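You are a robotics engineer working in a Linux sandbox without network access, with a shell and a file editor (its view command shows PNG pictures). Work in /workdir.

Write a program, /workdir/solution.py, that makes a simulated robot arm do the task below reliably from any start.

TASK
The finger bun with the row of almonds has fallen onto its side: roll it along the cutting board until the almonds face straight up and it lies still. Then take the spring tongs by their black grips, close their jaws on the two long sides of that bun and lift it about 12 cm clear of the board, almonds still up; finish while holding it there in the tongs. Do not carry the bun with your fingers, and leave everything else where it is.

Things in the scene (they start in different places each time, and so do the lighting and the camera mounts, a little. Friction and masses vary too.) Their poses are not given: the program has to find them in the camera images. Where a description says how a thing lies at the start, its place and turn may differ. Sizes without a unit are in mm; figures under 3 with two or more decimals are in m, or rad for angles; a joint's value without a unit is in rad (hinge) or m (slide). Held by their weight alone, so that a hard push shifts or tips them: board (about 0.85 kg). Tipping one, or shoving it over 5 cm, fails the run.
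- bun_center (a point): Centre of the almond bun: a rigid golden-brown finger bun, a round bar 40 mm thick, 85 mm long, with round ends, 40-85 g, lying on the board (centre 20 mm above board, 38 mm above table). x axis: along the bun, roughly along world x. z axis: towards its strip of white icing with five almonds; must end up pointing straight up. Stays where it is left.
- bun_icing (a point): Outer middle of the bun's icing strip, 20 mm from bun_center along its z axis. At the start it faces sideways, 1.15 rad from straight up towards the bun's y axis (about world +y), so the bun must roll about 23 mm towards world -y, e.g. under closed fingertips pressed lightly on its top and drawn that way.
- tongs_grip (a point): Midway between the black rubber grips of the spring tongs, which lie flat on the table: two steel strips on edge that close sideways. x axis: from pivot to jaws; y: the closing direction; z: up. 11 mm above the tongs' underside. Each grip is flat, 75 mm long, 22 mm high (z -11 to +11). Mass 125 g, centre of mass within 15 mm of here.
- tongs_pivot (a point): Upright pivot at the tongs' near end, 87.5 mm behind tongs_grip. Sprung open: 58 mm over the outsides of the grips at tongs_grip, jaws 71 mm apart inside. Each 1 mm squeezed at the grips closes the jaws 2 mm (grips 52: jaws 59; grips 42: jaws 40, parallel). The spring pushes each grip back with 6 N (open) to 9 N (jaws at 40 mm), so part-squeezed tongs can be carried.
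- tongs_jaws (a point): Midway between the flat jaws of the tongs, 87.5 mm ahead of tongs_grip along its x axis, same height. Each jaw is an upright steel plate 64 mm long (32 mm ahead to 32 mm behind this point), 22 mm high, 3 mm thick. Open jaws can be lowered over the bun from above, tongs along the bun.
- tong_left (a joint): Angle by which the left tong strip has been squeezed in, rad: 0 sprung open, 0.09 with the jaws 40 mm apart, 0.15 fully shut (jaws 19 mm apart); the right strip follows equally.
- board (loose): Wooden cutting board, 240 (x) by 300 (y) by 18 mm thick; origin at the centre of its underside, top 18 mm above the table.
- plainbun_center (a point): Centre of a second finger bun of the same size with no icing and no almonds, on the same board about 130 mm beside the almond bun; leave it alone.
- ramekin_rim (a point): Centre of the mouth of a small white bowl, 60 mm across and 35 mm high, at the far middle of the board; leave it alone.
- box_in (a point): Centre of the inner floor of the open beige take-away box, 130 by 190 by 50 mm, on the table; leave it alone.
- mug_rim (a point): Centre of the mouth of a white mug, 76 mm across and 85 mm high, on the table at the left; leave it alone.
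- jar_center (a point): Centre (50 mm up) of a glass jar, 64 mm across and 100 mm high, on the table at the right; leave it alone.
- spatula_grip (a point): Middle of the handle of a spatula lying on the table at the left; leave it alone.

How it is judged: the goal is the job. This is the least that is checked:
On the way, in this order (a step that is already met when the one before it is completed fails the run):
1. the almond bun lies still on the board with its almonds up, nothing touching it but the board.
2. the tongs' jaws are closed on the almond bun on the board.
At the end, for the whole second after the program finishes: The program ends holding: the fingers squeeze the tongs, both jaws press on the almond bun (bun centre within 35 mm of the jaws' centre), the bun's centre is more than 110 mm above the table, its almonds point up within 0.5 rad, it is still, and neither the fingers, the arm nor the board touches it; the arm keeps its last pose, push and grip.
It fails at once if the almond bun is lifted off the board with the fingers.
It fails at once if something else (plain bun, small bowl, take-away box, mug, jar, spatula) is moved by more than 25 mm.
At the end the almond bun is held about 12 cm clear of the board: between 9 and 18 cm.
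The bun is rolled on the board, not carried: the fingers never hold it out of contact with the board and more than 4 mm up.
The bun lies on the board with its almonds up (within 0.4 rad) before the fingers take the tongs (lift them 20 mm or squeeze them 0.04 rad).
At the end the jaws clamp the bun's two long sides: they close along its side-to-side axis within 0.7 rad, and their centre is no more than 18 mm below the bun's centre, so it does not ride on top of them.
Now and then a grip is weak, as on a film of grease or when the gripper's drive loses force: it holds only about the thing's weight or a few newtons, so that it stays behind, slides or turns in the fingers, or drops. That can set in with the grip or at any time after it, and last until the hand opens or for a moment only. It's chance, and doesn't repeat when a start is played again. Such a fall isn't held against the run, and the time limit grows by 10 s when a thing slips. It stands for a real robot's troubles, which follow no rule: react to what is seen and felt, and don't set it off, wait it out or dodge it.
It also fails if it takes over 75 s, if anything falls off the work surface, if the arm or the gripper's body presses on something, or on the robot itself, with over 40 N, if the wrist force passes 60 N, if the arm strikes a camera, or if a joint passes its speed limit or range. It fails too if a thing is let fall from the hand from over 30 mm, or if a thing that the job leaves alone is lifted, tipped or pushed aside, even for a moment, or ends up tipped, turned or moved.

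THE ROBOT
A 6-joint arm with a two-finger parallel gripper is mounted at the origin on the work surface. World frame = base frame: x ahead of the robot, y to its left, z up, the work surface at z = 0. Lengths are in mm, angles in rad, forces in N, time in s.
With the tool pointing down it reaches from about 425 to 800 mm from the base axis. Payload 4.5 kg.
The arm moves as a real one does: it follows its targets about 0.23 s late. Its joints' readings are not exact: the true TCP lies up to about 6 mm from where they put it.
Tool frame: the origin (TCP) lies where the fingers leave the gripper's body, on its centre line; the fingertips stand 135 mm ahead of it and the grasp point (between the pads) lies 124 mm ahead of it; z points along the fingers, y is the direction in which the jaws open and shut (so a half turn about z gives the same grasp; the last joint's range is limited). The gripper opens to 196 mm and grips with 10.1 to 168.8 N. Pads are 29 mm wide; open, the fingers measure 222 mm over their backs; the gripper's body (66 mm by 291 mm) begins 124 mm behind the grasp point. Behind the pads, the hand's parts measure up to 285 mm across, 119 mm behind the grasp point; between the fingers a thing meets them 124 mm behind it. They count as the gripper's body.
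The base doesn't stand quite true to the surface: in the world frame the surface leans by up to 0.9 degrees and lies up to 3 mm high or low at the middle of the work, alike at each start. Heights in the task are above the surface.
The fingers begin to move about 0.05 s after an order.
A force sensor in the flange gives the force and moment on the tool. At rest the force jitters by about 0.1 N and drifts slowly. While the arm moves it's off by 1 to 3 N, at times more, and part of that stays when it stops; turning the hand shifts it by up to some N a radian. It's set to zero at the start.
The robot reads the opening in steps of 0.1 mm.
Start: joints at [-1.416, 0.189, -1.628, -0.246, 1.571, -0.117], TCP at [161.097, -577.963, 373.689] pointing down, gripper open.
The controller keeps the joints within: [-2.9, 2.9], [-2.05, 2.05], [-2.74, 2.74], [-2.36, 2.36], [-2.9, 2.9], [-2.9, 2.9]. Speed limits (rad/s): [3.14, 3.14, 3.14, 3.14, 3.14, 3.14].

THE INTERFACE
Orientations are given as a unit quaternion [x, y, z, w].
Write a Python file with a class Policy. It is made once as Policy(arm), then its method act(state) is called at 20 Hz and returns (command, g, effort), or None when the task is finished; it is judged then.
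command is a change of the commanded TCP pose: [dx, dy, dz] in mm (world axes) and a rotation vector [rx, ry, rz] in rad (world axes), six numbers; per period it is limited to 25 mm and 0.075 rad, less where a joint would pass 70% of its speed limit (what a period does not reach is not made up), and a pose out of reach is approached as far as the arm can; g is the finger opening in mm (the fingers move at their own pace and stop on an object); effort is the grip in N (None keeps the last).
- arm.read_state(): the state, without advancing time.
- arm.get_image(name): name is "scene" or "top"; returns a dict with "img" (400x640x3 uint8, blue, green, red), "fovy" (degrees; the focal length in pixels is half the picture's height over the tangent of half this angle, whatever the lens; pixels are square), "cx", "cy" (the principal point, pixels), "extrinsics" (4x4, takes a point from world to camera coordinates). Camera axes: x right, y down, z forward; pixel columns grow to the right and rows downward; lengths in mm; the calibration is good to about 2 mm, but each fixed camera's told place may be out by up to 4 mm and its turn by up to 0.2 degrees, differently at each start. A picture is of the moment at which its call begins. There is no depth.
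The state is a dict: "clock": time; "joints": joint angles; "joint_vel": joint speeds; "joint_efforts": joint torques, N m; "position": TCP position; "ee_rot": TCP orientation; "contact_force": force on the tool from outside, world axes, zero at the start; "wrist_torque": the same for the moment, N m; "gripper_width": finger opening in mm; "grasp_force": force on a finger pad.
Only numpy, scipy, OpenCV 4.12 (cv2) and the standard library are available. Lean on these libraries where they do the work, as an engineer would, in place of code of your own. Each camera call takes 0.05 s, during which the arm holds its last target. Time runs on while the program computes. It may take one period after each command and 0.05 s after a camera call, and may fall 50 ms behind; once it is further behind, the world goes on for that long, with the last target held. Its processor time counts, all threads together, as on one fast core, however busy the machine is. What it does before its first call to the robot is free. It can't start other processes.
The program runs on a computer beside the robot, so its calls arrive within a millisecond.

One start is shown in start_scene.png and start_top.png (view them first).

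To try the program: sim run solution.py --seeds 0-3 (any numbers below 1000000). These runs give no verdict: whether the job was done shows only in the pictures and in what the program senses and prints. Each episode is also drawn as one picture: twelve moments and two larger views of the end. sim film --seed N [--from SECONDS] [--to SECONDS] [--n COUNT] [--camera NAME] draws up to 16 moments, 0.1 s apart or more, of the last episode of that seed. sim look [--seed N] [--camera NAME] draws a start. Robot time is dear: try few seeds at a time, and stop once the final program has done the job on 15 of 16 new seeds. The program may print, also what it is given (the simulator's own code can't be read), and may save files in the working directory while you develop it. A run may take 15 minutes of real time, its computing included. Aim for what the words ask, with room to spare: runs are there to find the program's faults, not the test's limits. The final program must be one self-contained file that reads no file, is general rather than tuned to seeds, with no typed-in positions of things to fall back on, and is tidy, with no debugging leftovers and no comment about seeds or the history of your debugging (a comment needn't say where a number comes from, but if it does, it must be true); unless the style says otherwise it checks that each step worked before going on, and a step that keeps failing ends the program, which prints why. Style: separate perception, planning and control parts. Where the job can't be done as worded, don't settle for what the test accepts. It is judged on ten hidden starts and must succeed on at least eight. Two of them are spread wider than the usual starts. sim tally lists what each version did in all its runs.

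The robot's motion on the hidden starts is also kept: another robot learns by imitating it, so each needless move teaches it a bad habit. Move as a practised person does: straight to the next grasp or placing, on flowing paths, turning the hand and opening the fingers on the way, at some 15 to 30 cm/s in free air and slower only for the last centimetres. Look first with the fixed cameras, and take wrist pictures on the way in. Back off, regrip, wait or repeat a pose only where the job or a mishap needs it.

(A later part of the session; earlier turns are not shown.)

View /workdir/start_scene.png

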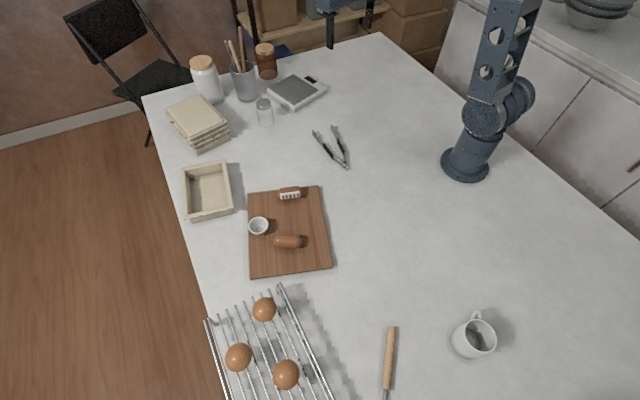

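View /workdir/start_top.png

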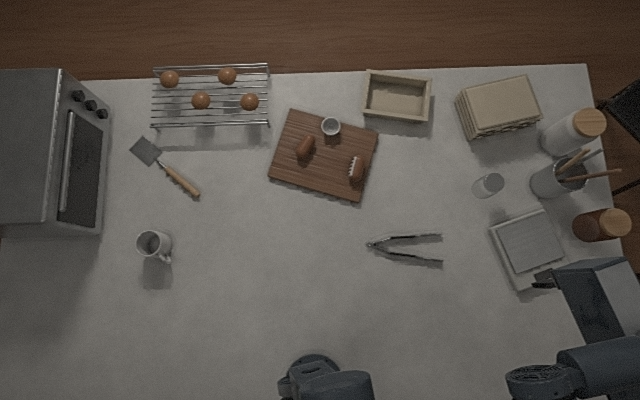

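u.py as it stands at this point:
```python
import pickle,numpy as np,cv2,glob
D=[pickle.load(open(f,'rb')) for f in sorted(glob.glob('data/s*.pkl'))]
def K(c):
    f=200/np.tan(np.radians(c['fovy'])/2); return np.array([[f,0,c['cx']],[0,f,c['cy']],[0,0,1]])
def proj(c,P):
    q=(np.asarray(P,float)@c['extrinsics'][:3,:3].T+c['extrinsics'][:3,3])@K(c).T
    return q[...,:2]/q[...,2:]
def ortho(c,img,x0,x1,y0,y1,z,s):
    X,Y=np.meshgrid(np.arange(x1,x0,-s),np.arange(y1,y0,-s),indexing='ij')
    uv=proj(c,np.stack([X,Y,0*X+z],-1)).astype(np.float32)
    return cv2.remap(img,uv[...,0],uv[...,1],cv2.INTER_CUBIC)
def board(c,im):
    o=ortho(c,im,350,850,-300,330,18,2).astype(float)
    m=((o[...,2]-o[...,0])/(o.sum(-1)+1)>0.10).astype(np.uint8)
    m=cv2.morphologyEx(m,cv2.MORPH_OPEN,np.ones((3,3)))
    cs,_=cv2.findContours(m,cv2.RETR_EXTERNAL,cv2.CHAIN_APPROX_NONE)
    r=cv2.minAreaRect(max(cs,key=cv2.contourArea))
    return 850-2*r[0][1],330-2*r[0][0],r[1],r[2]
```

```bash
cd /workdir; mkdir -p src; cat > src/a_head.py <<'E'
"""Roll the almond bun upright with the fingertips, then lift it with the spring tongs.

Parts: perception (the two fixed cameras), planning (hand poses and paths),
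control (the arm, period by period) and the task that ties them together.
Lengths are in mm, angles in rad, forces in N, times in s.
"""
from dataclasses import dataclass, replace

import cv2
import numpy as np
from scipy.optimize import least_squares
from scipy.spatial.transform import Rotation
from scipy.special import expit

cv2.setNumThreads(1)

# ---- Things ----
BOARD_HALF, BOARD_TOP = np.array([120.0, 150.0]), 18.0
BOWL_RADIUS, BOWL_TOP = 30.0, 53.0
BUN_RADIUS, BUN_HALF_AXIS, BUN_Z = 20.0, 22.5, 38.0
START_ROLL = 1.15
# Icing and almonds in the bun's frame, fitted to camera pictures.
ICING_HALF, ICING_Z = np.array([30.7, 9.5, 2.9]), 18.3
ALMOND_HALF, ALMOND_Z, ALMOND_PITCH = np.array([3.3, 6.3, 2.5]), 24.0, 12.2
TONGS_ARM, TONGS_HALF_HEIGHT, TONGS_OPEN = 87.5, 11.0, 0.09
# Corners of the left strip, from the pivot, with the jaws parallel: shank, grip, jaw.
STRIP = np.array([[0.0, 0.0], [50.0, 18.5], [125.0, 18.5], [143.0, 21.5], [207.0, 21.5]])
GRIPS_PARALLEL = 42.0

# ---- Robot ----
PERIOD = 0.05
FINGER_LENGTH = 135.0
WRIST_LIMIT = 2.9
UP = np.array([0.0, 0.0, 1.0])


class Mishap(Exception):
    """A step did not work; the task may recover and try again."""


class GiveUp(Exception):
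    """The task cannot go on."""


def wrap(angle):
    return (angle + np.pi) % (2 * np.pi) - np.pi


def heading(yaw):
    return np.array([np.cos(yaw), np.sin(yaw), 0.0])


def frame(yaw, pitch=0.0, roll=0.0):
    """Axes, as columns, turned by yaw, with x dipped by pitch and z leaning towards y by roll."""
    return Rotation.from_euler("ZYX", [yaw, pitch, -roll]).as_matrix()


def off_segment(points, half):
    """Vectors to the points from the nearest place on the segment from -half to +half."""
    return points - np.clip(points @ half / (half @ half), -1, 1)[..., None] * half


@dataclass
class Body:
    """Pose of a thing; its height counts from the table."""
    centre: np.ndarray
    yaw: float
    roll: float = 0.0

    @property
    def along(self):
        return heading(self.yaw)

    @property
    def across(self):
        return heading(self.yaw + np.pi / 2)

    def local(self, points):
        return (points - self.centre) @ frame(self.yaw)


def on_board(board, points, margin=0.0):
    return np.all(np.abs(board.local(points)[..., :2]) < BOARD_HALF + margin, axis=-1)


def strip_corners(spread):
    """Corners of both strips, shape (2, 5, 3), in the frame of the tongs' grip."""
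    left = np.c_[STRIP, np.zeros(len(STRIP))] @ frame(spread).T - [TONGS_ARM, 0, 0]
    return np.array([left, left * [1, -1, 1]])

E
cat > src/b_per.py <<'E'

# ======================================================================
# Perception
# ======================================================================

SEARCH_ORIGIN, SEARCH_SIZE = np.array([200.0, -660.0]), np.array([680.0, 1160.0])
PIXEL_BLUR = 0.72


class View:
    """One picture with its camera. `shift` moves the camera's told place sideways."""

    def __init__(self, shot, shift=np.zeros(3), hand=None):
        self.colour = shot["img"].astype(np.float32)
        self.grey = cv2.cvtColor(self.colour, cv2.COLOR_BGR2GRAY)
        focal = self.grey.shape[0] / 2 / np.tan(np.radians(shot["fovy"]) / 2)
        lens = np.array([[focal, 0, shot["cx"]], [0, focal, shot["cy"]], [0, 0, 1]])
        turn, offset = shot["extrinsics"][:3, :3], shot["extrinsics"][:3, 3]
        self.eye = shift - turn.T @ offset
        self.matrix = lens @ np.c_[turn, -turn @ self.eye]
        self.hidden = np.zeros(self.grey.shape, np.uint8)
        for corners in hand or []:
            cv2.fillConvexPoly(self.hidden, cv2.convexHull(self.project(corners).astype(np.int32)), 1)

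    def project(self, points):
        rays = points @ self.matrix[:, :3].T + self.matrix[:, 3]
        return rays[..., :2] / rays[..., 2:]

    def sees(self, points):
        """Share of the points that the robot does not hide."""
        columns, rows = self.project(points).astype(int).T
        return 1 - self.hidden[np.clip(rows, 0, 399), np.clip(columns, 0, 639)].mean()


class Grid:
    """A level raster in the world, on which pictures are laid out and searched for shapes."""

    def __init__(self, origin, size, height, step):
        self.origin, self.step = np.r_[origin[:2], height], step
        self.shape = (int(size[0] / step), int(size[1] / step))

    @classmethod
    def around(cls, centre, reach, height, step):
        return cls(centre[:2] - reach, (2 * reach, 2 * reach), height, step)

    def lay(self, view, image):
        plane = np.array([[self.step, 0, 0, 0], [0, self.step, 0, 0], [*self.origin, 1]]).T
        return cv2.warpPerspective(image, view.matrix @ plane, self.shape, borderMode=cv2.BORDER_REPLICATE,
                                   flags=cv2.INTER_LINEAR | cv2.WARP_INVERSE_MAP)

    def points(self):
        i, j = np.meshgrid(*map(np.arange, self.shape))
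        return self.origin + self.step * np.dstack([i, j, 0 * i])

    def stencil(self, reach, yaw=0.0):
        """Coordinates of a square template's cells in a frame turned by yaw."""
        steps = np.arange(-int(reach / self.step), int(reach / self.step) + 1) * self.step
        return np.dstack(np.meshgrid(steps, steps)) @ frame(yaw)[:2, :2]

    @staticmethod
    def correlate(image, template):
        return cv2.filter2D(image, -1, template.astype(np.float32), borderType=cv2.BORDER_REPLICATE)

    def best(self, score, yaws, allowed=True):
        """The pose at which score(yaw), a raster, peaks, and the peak's value."""
        peaks = [cv2.minMaxLoc(score(yaw) * allowed)[1::2] + (yaw,) for yaw in yaws]
        value, cell, yaw = max(peaks)
        return Body(self.origin + self.step * np.r_[cell, 0], yaw), value


class Patch:
    """The pixels round a level segment, placed (in mm) on the plane facing the camera.

    Shapes are drawn on it as soft-edged layers; the layers' shades are left to a linear fit.
    """

    def __init__(self, view, centre, half, radius, usable=None):
        self.centre = centre
        self.sight = (view.eye - centre) / np.linalg.norm(view.eye - centre)
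        sideways = np.cross(UP, self.sight)
        sideways /= np.linalg.norm(sideways)
        self.axes = np.array([sideways, np.cross(self.sight, sideways)])
        to_plane = np.linalg.inv(view.matrix @ np.r_[np.c_[self.axes.T, centre], [[0, 0, 1]]])
        window = np.dstack(np.meshgrid(np.arange(-70, 71), np.arange(-70, 71))).reshape(-1, 2)
        pixels = window + np.round(view.project(centre)).astype(int)
        places = cv2.perspectiveTransform(pixels[None].astype(float), to_plane)[0]
        self.sharpness = 1.7 / (PIXEL_BLUR * np.linalg.norm(places[1] - places[0]))
        keep = np.linalg.norm(off_segment(places, self.axes @ half), axis=1) < radius
        keep &= np.all((pixels >= 0) & (pixels < view.grey.shape[::-1]), axis=1)
        pixels, places = pixels[keep], places[keep]
        keep = view.hidden[pixels[:, 1], pixels[:, 0]] == 0
        if usable:
            keep &= usable(view.eye, centre + places @ self.axes)
        self.pixels, self.places = pixels[keep], places[keep]
        shades = self.sample(view.grey)
        self.shades = shades / np.median(shades)

    def sample(self, image):
        return cv2.GaussianBlur(image, (0, 0), 0.6)[self.pixels[:, 1], self.pixels[:, 0]]

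    def relative(self, point):
        return self.places - self.axes @ (point - self.centre)

    def plate(self, centre, half_a, half_b, half_thickness=np.zeros(3)):
        """Layer of a thin rectangular plate with the given half edges."""
        a, b, c = self.axes @ half_a, self.axes @ half_b, self.axes @ half_thickness
        places, layer = self.relative(centre), 1.0
        for span, edge in ((a, b + 1e-6), (b, a)):
            normal = np.array([-edge[1], edge[0]]) / np.hypot(*edge)
            half, distance = abs(span @ normal) + abs(c @ normal), places @ normal
            layer = layer * (expit(self.sharpness * (distance + half)) - expit(self.sharpness * (distance - half)))
        return layer

    def strip(self, start, end, up, thickness):
        """Layer of a piece of the tongs."""
        half = (end - start) / 2
        normal = np.cross(up, half) / np.linalg.norm(half)
        return self.plate(start + half, half, up * TONGS_HALF_HEIGHT, normal * thickness / 2)

    def explain(self, layers, shades=None):
        """What the best shades for the layers leave unexplained, and those shades."""
        shades = self.shades if shades is None else shades
        layers = np.array(layers)
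        weights = np.linalg.solve(layers @ layers.T + 0.01 * np.eye(len(layers)), layers @ shades)
        return weights @ layers - shades, weights


def find_board(view):
    """The board: the reddish brown rectangle of its size."""
    grid = Grid(SEARCH_ORIGIN, SEARCH_SIZE, BOARD_TOP, 5.0)
    _, green, red = cv2.split(grid.lay(view, view.colour))
    brown = np.clip((red - green) / (red + green + 1) / 0.12, 0, 1)

    def score(yaw):
        outside = np.max(np.abs(grid.stencil(215, yaw)) - BOARD_HALF, axis=-1)
        template = np.clip(-outside / 3, -1, 1) * (outside < 20)
        return grid.correlate(brown, template / template.clip(0).sum())

    rough, _ = grid.best(score, np.arange(-1.6, 1.6, 0.2))
    board, match = grid.best(score, rough.yaw + np.arange(-0.12, 0.13, 0.03))
    if match < 0.5:
        raise GiveUp("the board is not in sight")
    return board


def find_bowl(view, board):
    """Middle of the bowl's mouth: the bright ring of its size on the board."""
    grid = Grid.around(board.centre, 220, BOWL_TOP, 1.0)
    off_rim = np.linalg.norm(grid.stencil(40), axis=-1) - (BOWL_RADIUS - 1.5)
    ring = np.exp(-0.5 * (off_rim / 2) ** 2) - 0.5 * np.exp(-0.5 * (off_rim / 4) ** 2)
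    score = grid.correlate(grid.lay(view, view.grey), ring - ring.mean())
    i, j = cv2.minMaxLoc(score, on_board(board, grid.points()).astype(np.uint8))[3]
    nudge = [0.5 * (a - c) / (a - 2 * b + c) for a, b, c in (score[j, i - 1:i + 2], score[j - 1:j + 2, i])]
    return grid.origin + np.r_[i + nudge[0], j + nudge[1], 0]


def find_icing(views, board, bowl):
    """Rough pose of the icing: the white bar on the board."""
    grid = Grid.around(board.centre, 200, BUN_Z + 12, 2.0)
    points = grid.points()
    inside = on_board(board, points, -10) & (np.linalg.norm(points - bowl, axis=-1) > BOWL_RADIUS + 8)
    white = 0
    for view in views:
        blue = grid.lay(view, view.colour[..., 0].copy())
        white = white + np.clip(blue / np.median(blue[inside]) - 1, 0, 1.5) * inside / len(views)

    def score(yaw):
        x, y = np.moveaxis(grid.stencil(40, yaw), -1, 0)
        bar = (np.abs(x) < ICING_HALF[0]) * np.exp(-0.5 * (y / 6) ** 2)
        return grid.correlate(white.astype(np.float32), bar / bar.sum() - 0.5 / bar.size)

    icing, match = grid.best(score, np.arange(-np.pi / 2, np.pi / 2, 0.1))
    if match < 0.15:
        raise GiveUp("the almond bun's icing is not in sight")
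    return icing


def bun_layers(patch, centre, axes):
    """Layers of the almond bun (icing top and sides, almonds, shaded crust) and what is left round it."""
    x, y, z = (axes * ICING_HALF).T
    sight, icing = patch.sight @ axes, centre + axes[:, 2] * ICING_Z
    top = patch.plate(icing + z, x, y) * (sight[2] > 0)
    sides = patch.plate(icing + np.sign(sight[1]) * y, x, z) + patch.plate(icing + np.sign(sight[0]) * x, y, z)

    flat = patch.axes @ axes
    to_circle = np.linalg.inv(np.linalg.cholesky((flat * ALMOND_HALF) @ (flat * ALMOND_HALF).T))
    row = np.arange(-2, 3)[:, None] * ALMOND_PITCH * flat[:, 0]
    unit = (patch.relative(centre + axes[:, 2] * ALMOND_Z)[:, None] - row) @ to_circle.T
    radius, slope = (np.hypot(v[..., 0], v[..., 1]) + 1e-9 for v in (unit, unit @ to_circle))
    almonds = expit(patch.sharpness * (1 - radius) * radius / slope).sum(axis=1)

    normal = off_segment(patch.relative(centre), flat[:, 0] * BUN_HALF_AXIS) / BUN_RADIUS
    radius = np.hypot(*normal.T)
    normal /= np.maximum(radius, 1)[:, None]
    facing = np.sqrt(np.maximum(1 - radius ** 2, 0) + 0.02)
    rest = np.clip(1 - top - sides, 0, 1) * (1 - almonds)
    crust = rest * expit(patch.sharpness * BUN_RADIUS * (1 - radius))
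    return [top * (1 - almonds), sides * (1 - almonds), almonds,
            crust, crust * normal[:, 0], crust * normal[:, 1], crust * facing, rest - crust]


class BunFit:
    """Fits the almond bun's place, yaw and roll, and its shadow, to the pictures.

    `prior` maps a candidate pose to extra residuals.
    """

    def __init__(self, views, guess, board, bowl, prior):
        def usable(eye, points):
            def at(height):
                return eye + (points - eye) * ((height - eye[2]) / (points[:, 2] - eye[2]))[:, None]
            crust = np.linalg.norm(off_segment(at(BUN_Z) - guess.centre, half), axis=1) < BUN_RADIUS + 2
            off_bowl = np.linalg.norm(at(BOWL_TOP) - bowl, axis=1) > BOWL_RADIUS + 5
            return (crust | on_board(board, at(BOARD_TOP), -7)) & off_bowl

        half = guess.along * BUN_HALF_AXIS
        self.patches = [Patch(view, guess.centre, half, 31, usable) for view in views]
        self.prior = prior
        shadows = [min((18 * heading(a)[:2] for a in np.arange(8) * np.pi / 4),
                       key=lambda shadow: np.square(self.misfit(patch, guess, shadow)).sum())
                   for patch in self.patches]
        self.values = np.r_[guess.centre[:2], guess.yaw, guess.roll, np.ravel(shadows)]
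        self.cost = np.inf

    @staticmethod
    def pose(values):
        return Body(np.r_[values[:2], BUN_Z], values[2], values[3])

    @staticmethod
    def misfit(patch, bun, shadow):
        layers = bun_layers(patch, bun.centre, frame(bun.yaw, roll=bun.roll))
        apart = off_segment(patch.relative(bun.centre) - shadow, patch.axes @ bun.along * BUN_HALF_AXIS)
        return patch.explain(layers + [layers[-1] * expit((BUN_RADIUS + 1 - np.hypot(*apart.T)) / 2)])[0]

    def residuals(self, values):
        bun, shadows = self.pose(values), values[4:].reshape(-1, 2)
        return np.concatenate([self.misfit(p, bun, s) for p, s in zip(self.patches, shadows)] + [self.prior(bun)])

    def refine(self, steps):
        start, scale = self.values, np.r_[2, 2, 0.05, 0.1, np.full(len(self.values) - 4, 5)]
        result = least_squares(lambda change: self.residuals(start + change * scale), np.zeros(len(start)),
                               ftol=1e-3, max_nfev=steps + 1)
        self.values, self.cost = start + result.x * scale, 2 * result.cost / len(result.fun)
        return self.pose(self.values)


def find_plain_bun(views, board, bowl, almond_bun):
    """The plain bun: where both pictures show edges along a bun's outline."""
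    grid = Grid.around(board.centre, 200, BUN_Z, 2.0)
    points = grid.points()
    to_bowl = np.linalg.norm((points - bowl)[..., :2], axis=-1)
    to_bun = np.linalg.norm(off_segment(points - almond_bun.centre, almond_bun.along * BUN_HALF_AXIS), axis=-1)
    free = on_board(board, points, -12) & (to_bowl > BOWL_RADIUS + 10) & (to_bun > BUN_RADIUS + 10)
    edges = []
    for view in views:
        shade = cv2.GaussianBlur(np.log(grid.lay(view, view.grey) + 1), (0, 0), 1.0)
        slope = cv2.Sobel(shade, -1, 1, 0) + 1j * cv2.Sobel(shade, -1, 0, 1)
        edges.append(slope ** 2 / (np.abs(slope) + 0.02) ** 1.5 * free)
    edges = sum(edges)

    def score(yaw):
        normal = off_segment(grid.stencil(50), heading(yaw)[:2] * BUN_HALF_AXIS) @ [1, 1j]
        outline = np.exp(2j * np.angle(normal) - 0.5 * ((np.abs(normal) - BUN_RADIUS + 1) / 2) ** 2)
        return sum(grid.correlate(part(edges).astype(np.float32), part(outline)) for part in (np.real, np.imag))

    return grid.best(score, board.yaw + np.arange(-0.8, 0.81, 0.1), free & (to_bun > 2 * BUN_RADIUS))[0]


def find_tongs(views, board):
    """The sprung-open tongs, lying on the table or the board: the dark V with black grips."""
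    grid = Grid(SEARCH_ORIGIN, SEARCH_SIZE, TONGS_HALF_HEIGHT, 4.0)
    corners = strip_corners(TONGS_OPEN)
    dark = 0
    for view in views:
        ground = cv2.morphologyEx(cv2.GaussianBlur(view.grey, (0, 0), 0.7), cv2.MORPH_CLOSE, np.ones((9, 9)))
        thin = np.clip(1 - view.grey / (ground + 1), 0, 1) * (1 - view.hidden)
        dark = dark + cv2.GaussianBlur(grid.lay(view, thin), (0, 0), 0.8) / len(views)

    def score(yaw):
        cells = grid.stencil(136, yaw)
        cells[..., 1] = np.abs(cells[..., 1])
        template = np.zeros(cells.shape[:2])
        for a, b, darkness in zip(corners[0, :, :2], corners[0, 1:, :2], (0.4, 1.0, 0.4, 0.4)):
            distance = np.linalg.norm(off_segment(cells - (a + b) / 2, (b - a) / 2), axis=-1)
            template = np.maximum(template, darkness * np.exp(-0.5 * (distance / 4.5) ** 2))
        template -= cv2.GaussianBlur(template, (0, 0), 3)
        return grid.correlate(dark, template / template.clip(0).sum())

    rough, match = grid.best(score, np.arange(0, 2 * np.pi, 0.1))
    if match < 0.07:
        raise GiveUp("the tongs are not in sight")
    if on_board(board, rough.centre, 10):
        rough.centre[2] += BOARD_TOP

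    def misfit(change, patch):
        placed = corners @ frame(rough.yaw + change[2] / 50).T + rough.centre + np.r_[change[:2] * 3, 0]
        grips = sum(patch.strip(side[1], side[2], UP, 5) for side in placed)
        steel = [patch.strip(side[a], side[b], UP, 3) for side in placed for a, b in ((0, 1), (2, 4))]
        return patch.explain([grips, *steel, *patch.places.T / 100, np.ones_like(grips)])[0]

    change = np.mean([least_squares(misfit, np.zeros(3), ftol=1e-3, max_nfev=15,
                                    args=(Patch(view, rough.centre + 15 * rough.along, 75 * rough.along, 56),)).x
                      for view in views], axis=0)
    return Body(rough.centre + np.r_[change[:2] * 3, 0], rough.yaw + change[2] / 50)

E
cat src/a_head.py src/b_per.py > per.py
cat > t1.py <<'E'
from u import D
from per import *
import time,pickle
np.set_printoptions(precision=2,suppress=True,linewidth=200)
T=[];S=[]
for i,d in enumerate(D):
    t=[time.time()]
    vs=[View(d[n][0]) for n in ('top','scene')]
    B=find_board(vs[0]);t.append(time.time());r=[find_bowl(v,B) for v in vs];m=np.mean(r,0);B.centre+=m-r[0];t.append(time.time())
    vs=[View(d[n][0],m-a) for n,a in zip(('top','scene'),r)]
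    ic=find_icing(vs,B,m);t.append(time.time())
    g=Body(np.r_[ic.centre[:2]-16*ic.across[:2],38],ic.yaw,1.15)
    for k in range(2):
        F=BunFit(vs,g,B,m,lambda b:[]);g=F.refine(8)
    t.append(time.time());p=find_plain_bun(vs,B,m,g);t.append(time.time());tg=find_tongs(vs,B);t.append(time.time())
    print(i,(r[0]-r[1])[:2],g.centre[:2],np.array([g.yaw,g.roll,F.cost*100]),tg.centre,round(tg.yaw,2),np.diff(t));S.append((vs,B,m,g,p,tg))
    G=Grid([300,-560],(480,920),38,1.5);im=np.clip(G.lay(vs[0],vs[0].colour)*1.4,0,255).astype(np.uint8)
    px=lambda q:np.round(((q-G.origin)[...,:2]/1.5)*16).astype(np.int32)
    cv2.polylines(im,[px(B.centre+np.array([[1,1,0],[1,-1,0],[-1,-1,0],[-1,1,0]])*[120,150,0]@frame(B.yaw).T)],True,(0,255,0),1,16,4)
    for b in(g,p):
        a=np.linspace(0,2*np.pi,40);q=np.c_[20*np.cos(a)+22.5*np.sign(np.cos(a)),20*np.sin(a),0*a]@frame(b.yaw).T+b.centre
        cv2.polylines(im,[px(q)],True,(255,255,0),1,16,4)
    for s in strip_corners(.09)@frame(tg.yaw).T+tg.centre:
        s=vs[0].eye+(s-vs[0].eye)*(38-vs[0].eye[2])/(11-vs[0].eye[2])
        for q in px(s):cv2.circle(im,tuple(q),24,(0,0,255),-1,16,4)
    T.append(np.ascontiguousarray(im.transpose(1,0,2)[::-1,::-1]))
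for k in(0,18):cv2.imwrite('pics/a%d.png'%k,np.vstack([np.hstack(T[i:i+3]) for i in range(k,k+18,3)]))
pickle.dump(S,open('data/fits.pk','wb'))
E
export OMP_NUM_THREADS=1 OPENBLAS_NUM_THREADS=1; python3 t1.py
```

View /workdir/pics/a0.png

View /workdir/pics/a18.png

```text
0 [11.46  4.85] [511.37 109.92] [0.87 1.22 0.5 ] [ 454.11 -270.26   11.  ] 3.08 [0.08 0.06 0.05 0.17 0.06 0.21]
1 [-1.72  6.34] [527.44  72.23] [-0.59  1.28  0.46] [ 528.25 -251.2    11.  ] 2.2 [0.05 0.05 0.06 0.15 0.06 0.21]
2 [ 9.95 -0.51] [606.21 109.14] [-0.27  1.25  0.47] [ 538.98 -343.9    11.  ] 6.16 [0.05 0.05 0.05 0.15 0.06 0.23]
3 [ 3.19 -0.21] [573.04  45.3 ] [0.3  1.27 0.5 ] [ 483.64 -288.52   11.  ] 1.95 [0.05 0.05 0.05 0.12 0.06 0.22]
4 [ 0.46 -0.84] [457.75 -91.73] [-0.54  2.55  0.14] [ 503.22 -350.37   11.  ] 2.84 [0.05 0.05 0.05 0.14 0.06 0.22]
5 [0.93 2.3 ] [555.51  63.77] [0.13 1.22 0.62] [ 492.78 -362.89   11.  ] 1.31 [0.05 0.05 0.05 0.15 0.06 0.22]
6 [-2.26  0.22] [449.09 198.67] [0.63 1.11 0.73] [ 583.9  -362.65   11.  ] 4.48 [0.05 0.05 0.05 0.19 0.06 0.21]
7 [3.28 0.25] [538.05 -70.54] [0.26 1.27 0.44] [ 448.27 -325.19   11.  ] 2.4 [0.05 0.05 0.05 0.14 0.06 0.22]
8 [0.27 1.27] [548.65 187.67] [0.18 1.23 0.54] [ 445.64 -247.9    11.  ] 4.9 [0.05 0.05 0.05 0.19 0.06 0.21]
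9 [10.41  0.91] [535.61 208.43] [0.72 1.22 0.45] [ 561.96 -409.55   11.  ] 1.05 [0.05 0.05 0.06 0.19 0.06 0.25]
10 [ 0.9  -1.02] [623.36 -10.77] [-0.07  1.22  0.3 ] [ 508.53 -319.9    11.  ] 3.5 [0.06 0.05 0.05 0.18 0.06 0.23]
11 [-1.07  2.32] [498.77  99.77] [0.03 1.28 0.62] [ 552.94 -252.11   11.  ] 3.35 [0.05 0.05 0.05 0.18 0.06 0.21]
12 [1.63 3.15] [481.98 101.7 ] [0.28 1.24 0.56] [ 570.55 -283.     11.  ] 1.35 [0.06 0.05 0.05 0.18 0.06 0.23]
13 [7.92 4.05] [578.22  67.9 ] [-0.67  1.19  0.38] [ 439.71 -378.42   11.  ] 5.8 [0.05 0.05 0.05 0.16 0.06 0.22]
14 [0.39 1.82] [495.78  46.76] [0.45 1.19 0.58] [ 519.24 -324.61   11.  ] 0.72 [0.05 0.05 0.05 0.17 0.06 0.22]
15 [3.35 3.2 ] [590.69 156.38] [-0.07  1.27  0.34] [ 542.19 -299.95   11.  ] 0.02 [0.05 0.05 0.05 0.15 0.06 0.23]
16 [-0.95 -6.47] [528.39  63.75] [0.63 1.29 0.71] [ 460.64 -347.72   11.  ] 3.0 [0.06 0.05 0.06 0.17 0.07 0.23]
17 [-5.24  5.9 ] [573.19 217.18] [-0.4   1.2   0.39] [ 507.86 -359.73   11.  ] 0.99 [0.06 0.05 0.05 0.16 0.06 0.25]
18 [-0.   -0.77] [488.87 148.55] [-0.14  1.22  0.43] [ 574.94 -255.43   11.  ] 4.17 [0.06 0.05 0.06 0.18 0.07 0.24]
19 [6.12 3.2 ] [ 425.16 -113.73] [-0.04  1.79  0.06] [ 516.84 -307.9    11.  ] 3.72 [0.06 0.05 0.06 0.15 0.06 0.25]
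20 [2.06 2.03] [568.27   0.16] [0.29 1.29 0.58] [ 441.29 -311.58   11.  ] 3.34 [0.06 0.05 0.05 0.15 0.06 0.23]
21 [8.15 7.59] [579.33 272.53] [-0.5   1.17  0.37] [ 482.41 -391.81   11.  ] 0.56 [0.05 0.05 0.05 0.17 0.06 0.23]
22 [ 6.57 -2.35] [588.72  90.29] [0.61 1.23 0.37] [ 410.37 -374.77   11.  ] 4.65 [0.06 0.05 0.05 0.16 0.06 0.24]
23 [ 6.65 -2.73] [488.21 170.2 ] [0.21 1.29 0.44] [ 563.37 -293.5    11.  ] 1.42 [0.05 0.05 0.05 0.19 0.06 0.22]
24 [-0.44  5.98] [485.84 117.72] [-0.15  1.25  0.92] [ 451.58 -338.45   11.  ] 3.59 [0.05 0.05 0.06 0.14 0.06 0.22]
25 [0.53 4.3 ] [652.97 -71.88] [0.13 1.27 0.47] [ 440.12 -387.69   11.  ] 6.2 [0.05 0.05 0.05 0.16 0.06 0.22]
26 [-5.06 -5.08] [442.52  14.35] [0.14 1.27 0.78] [ 452.4  -395.93   11.  ] 1.27 [0.05 0.05 0.05 0.11 0.06 0.22]
27 [ 4.14 -2.34] [583.16  31.89] [-0.58  1.21  0.45] [ 559.29 -200.17   11.  ] 2.93 [0.05 0.05 0.05 0.14 0.06 0.22]
28 [0.05 2.86] [632.34  68.45] [0.63 1.27 0.33] [ 510.88 -249.26   11.  ] 1.01 [0.05 0.05 0.05 0.14 0.06 0.24]
29 [-1.45  4.74] [625.2  -47.62] [0.22 1.25 0.5 ] [ 583.58 -291.87   11.  ] 1.08 [0.05 0.05 0.05 0.13 0.06 0.22]
30 [-1.17  0.72] [593.13 222.04] [-0.33  1.22  0.57] [ 443.47 -191.82   11.  ] 4.49 [0.06 0.05 0.05 0.2  0.06 0.21]
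31 [8.97 4.1 ] [591.04 -30.11] [-0.22  1.25  0.4 ] [ 450.97 -238.24   11.  ] 6.17 [0.05 0.05 0.05 0.15 0.06 0.21]
32 [5.43 9.4 ] [509.1  206.22] [0.38 1.22 0.75] [ 402.44 -370.22   11.  ] 1.4 [0.06 0.05 0.06 0.17 0.06 0.22]
33 [4.01 3.51] [535.37  77.64] [-0.26  1.21  0.48] [ 383.24 -367.69   11.  ] 2.1 [0.06 0.05 0.06 0.15 0.06 0.23]
34 [-0.01  0.09] [553.6  245.55] [-0.14  1.24  0.27] [ 536.16 -381.24   11.  ] 0.53 [0.06 0.05 0.06 0.12 0.06 0.23]
35 [1.98 7.33] [ 694.51 -151.43] [0.1  1.51 0.21] [ 450.57 -359.69   11.  ] -0.04 [0.06 0.05 0.06 0.13 0.07 0.23]
```

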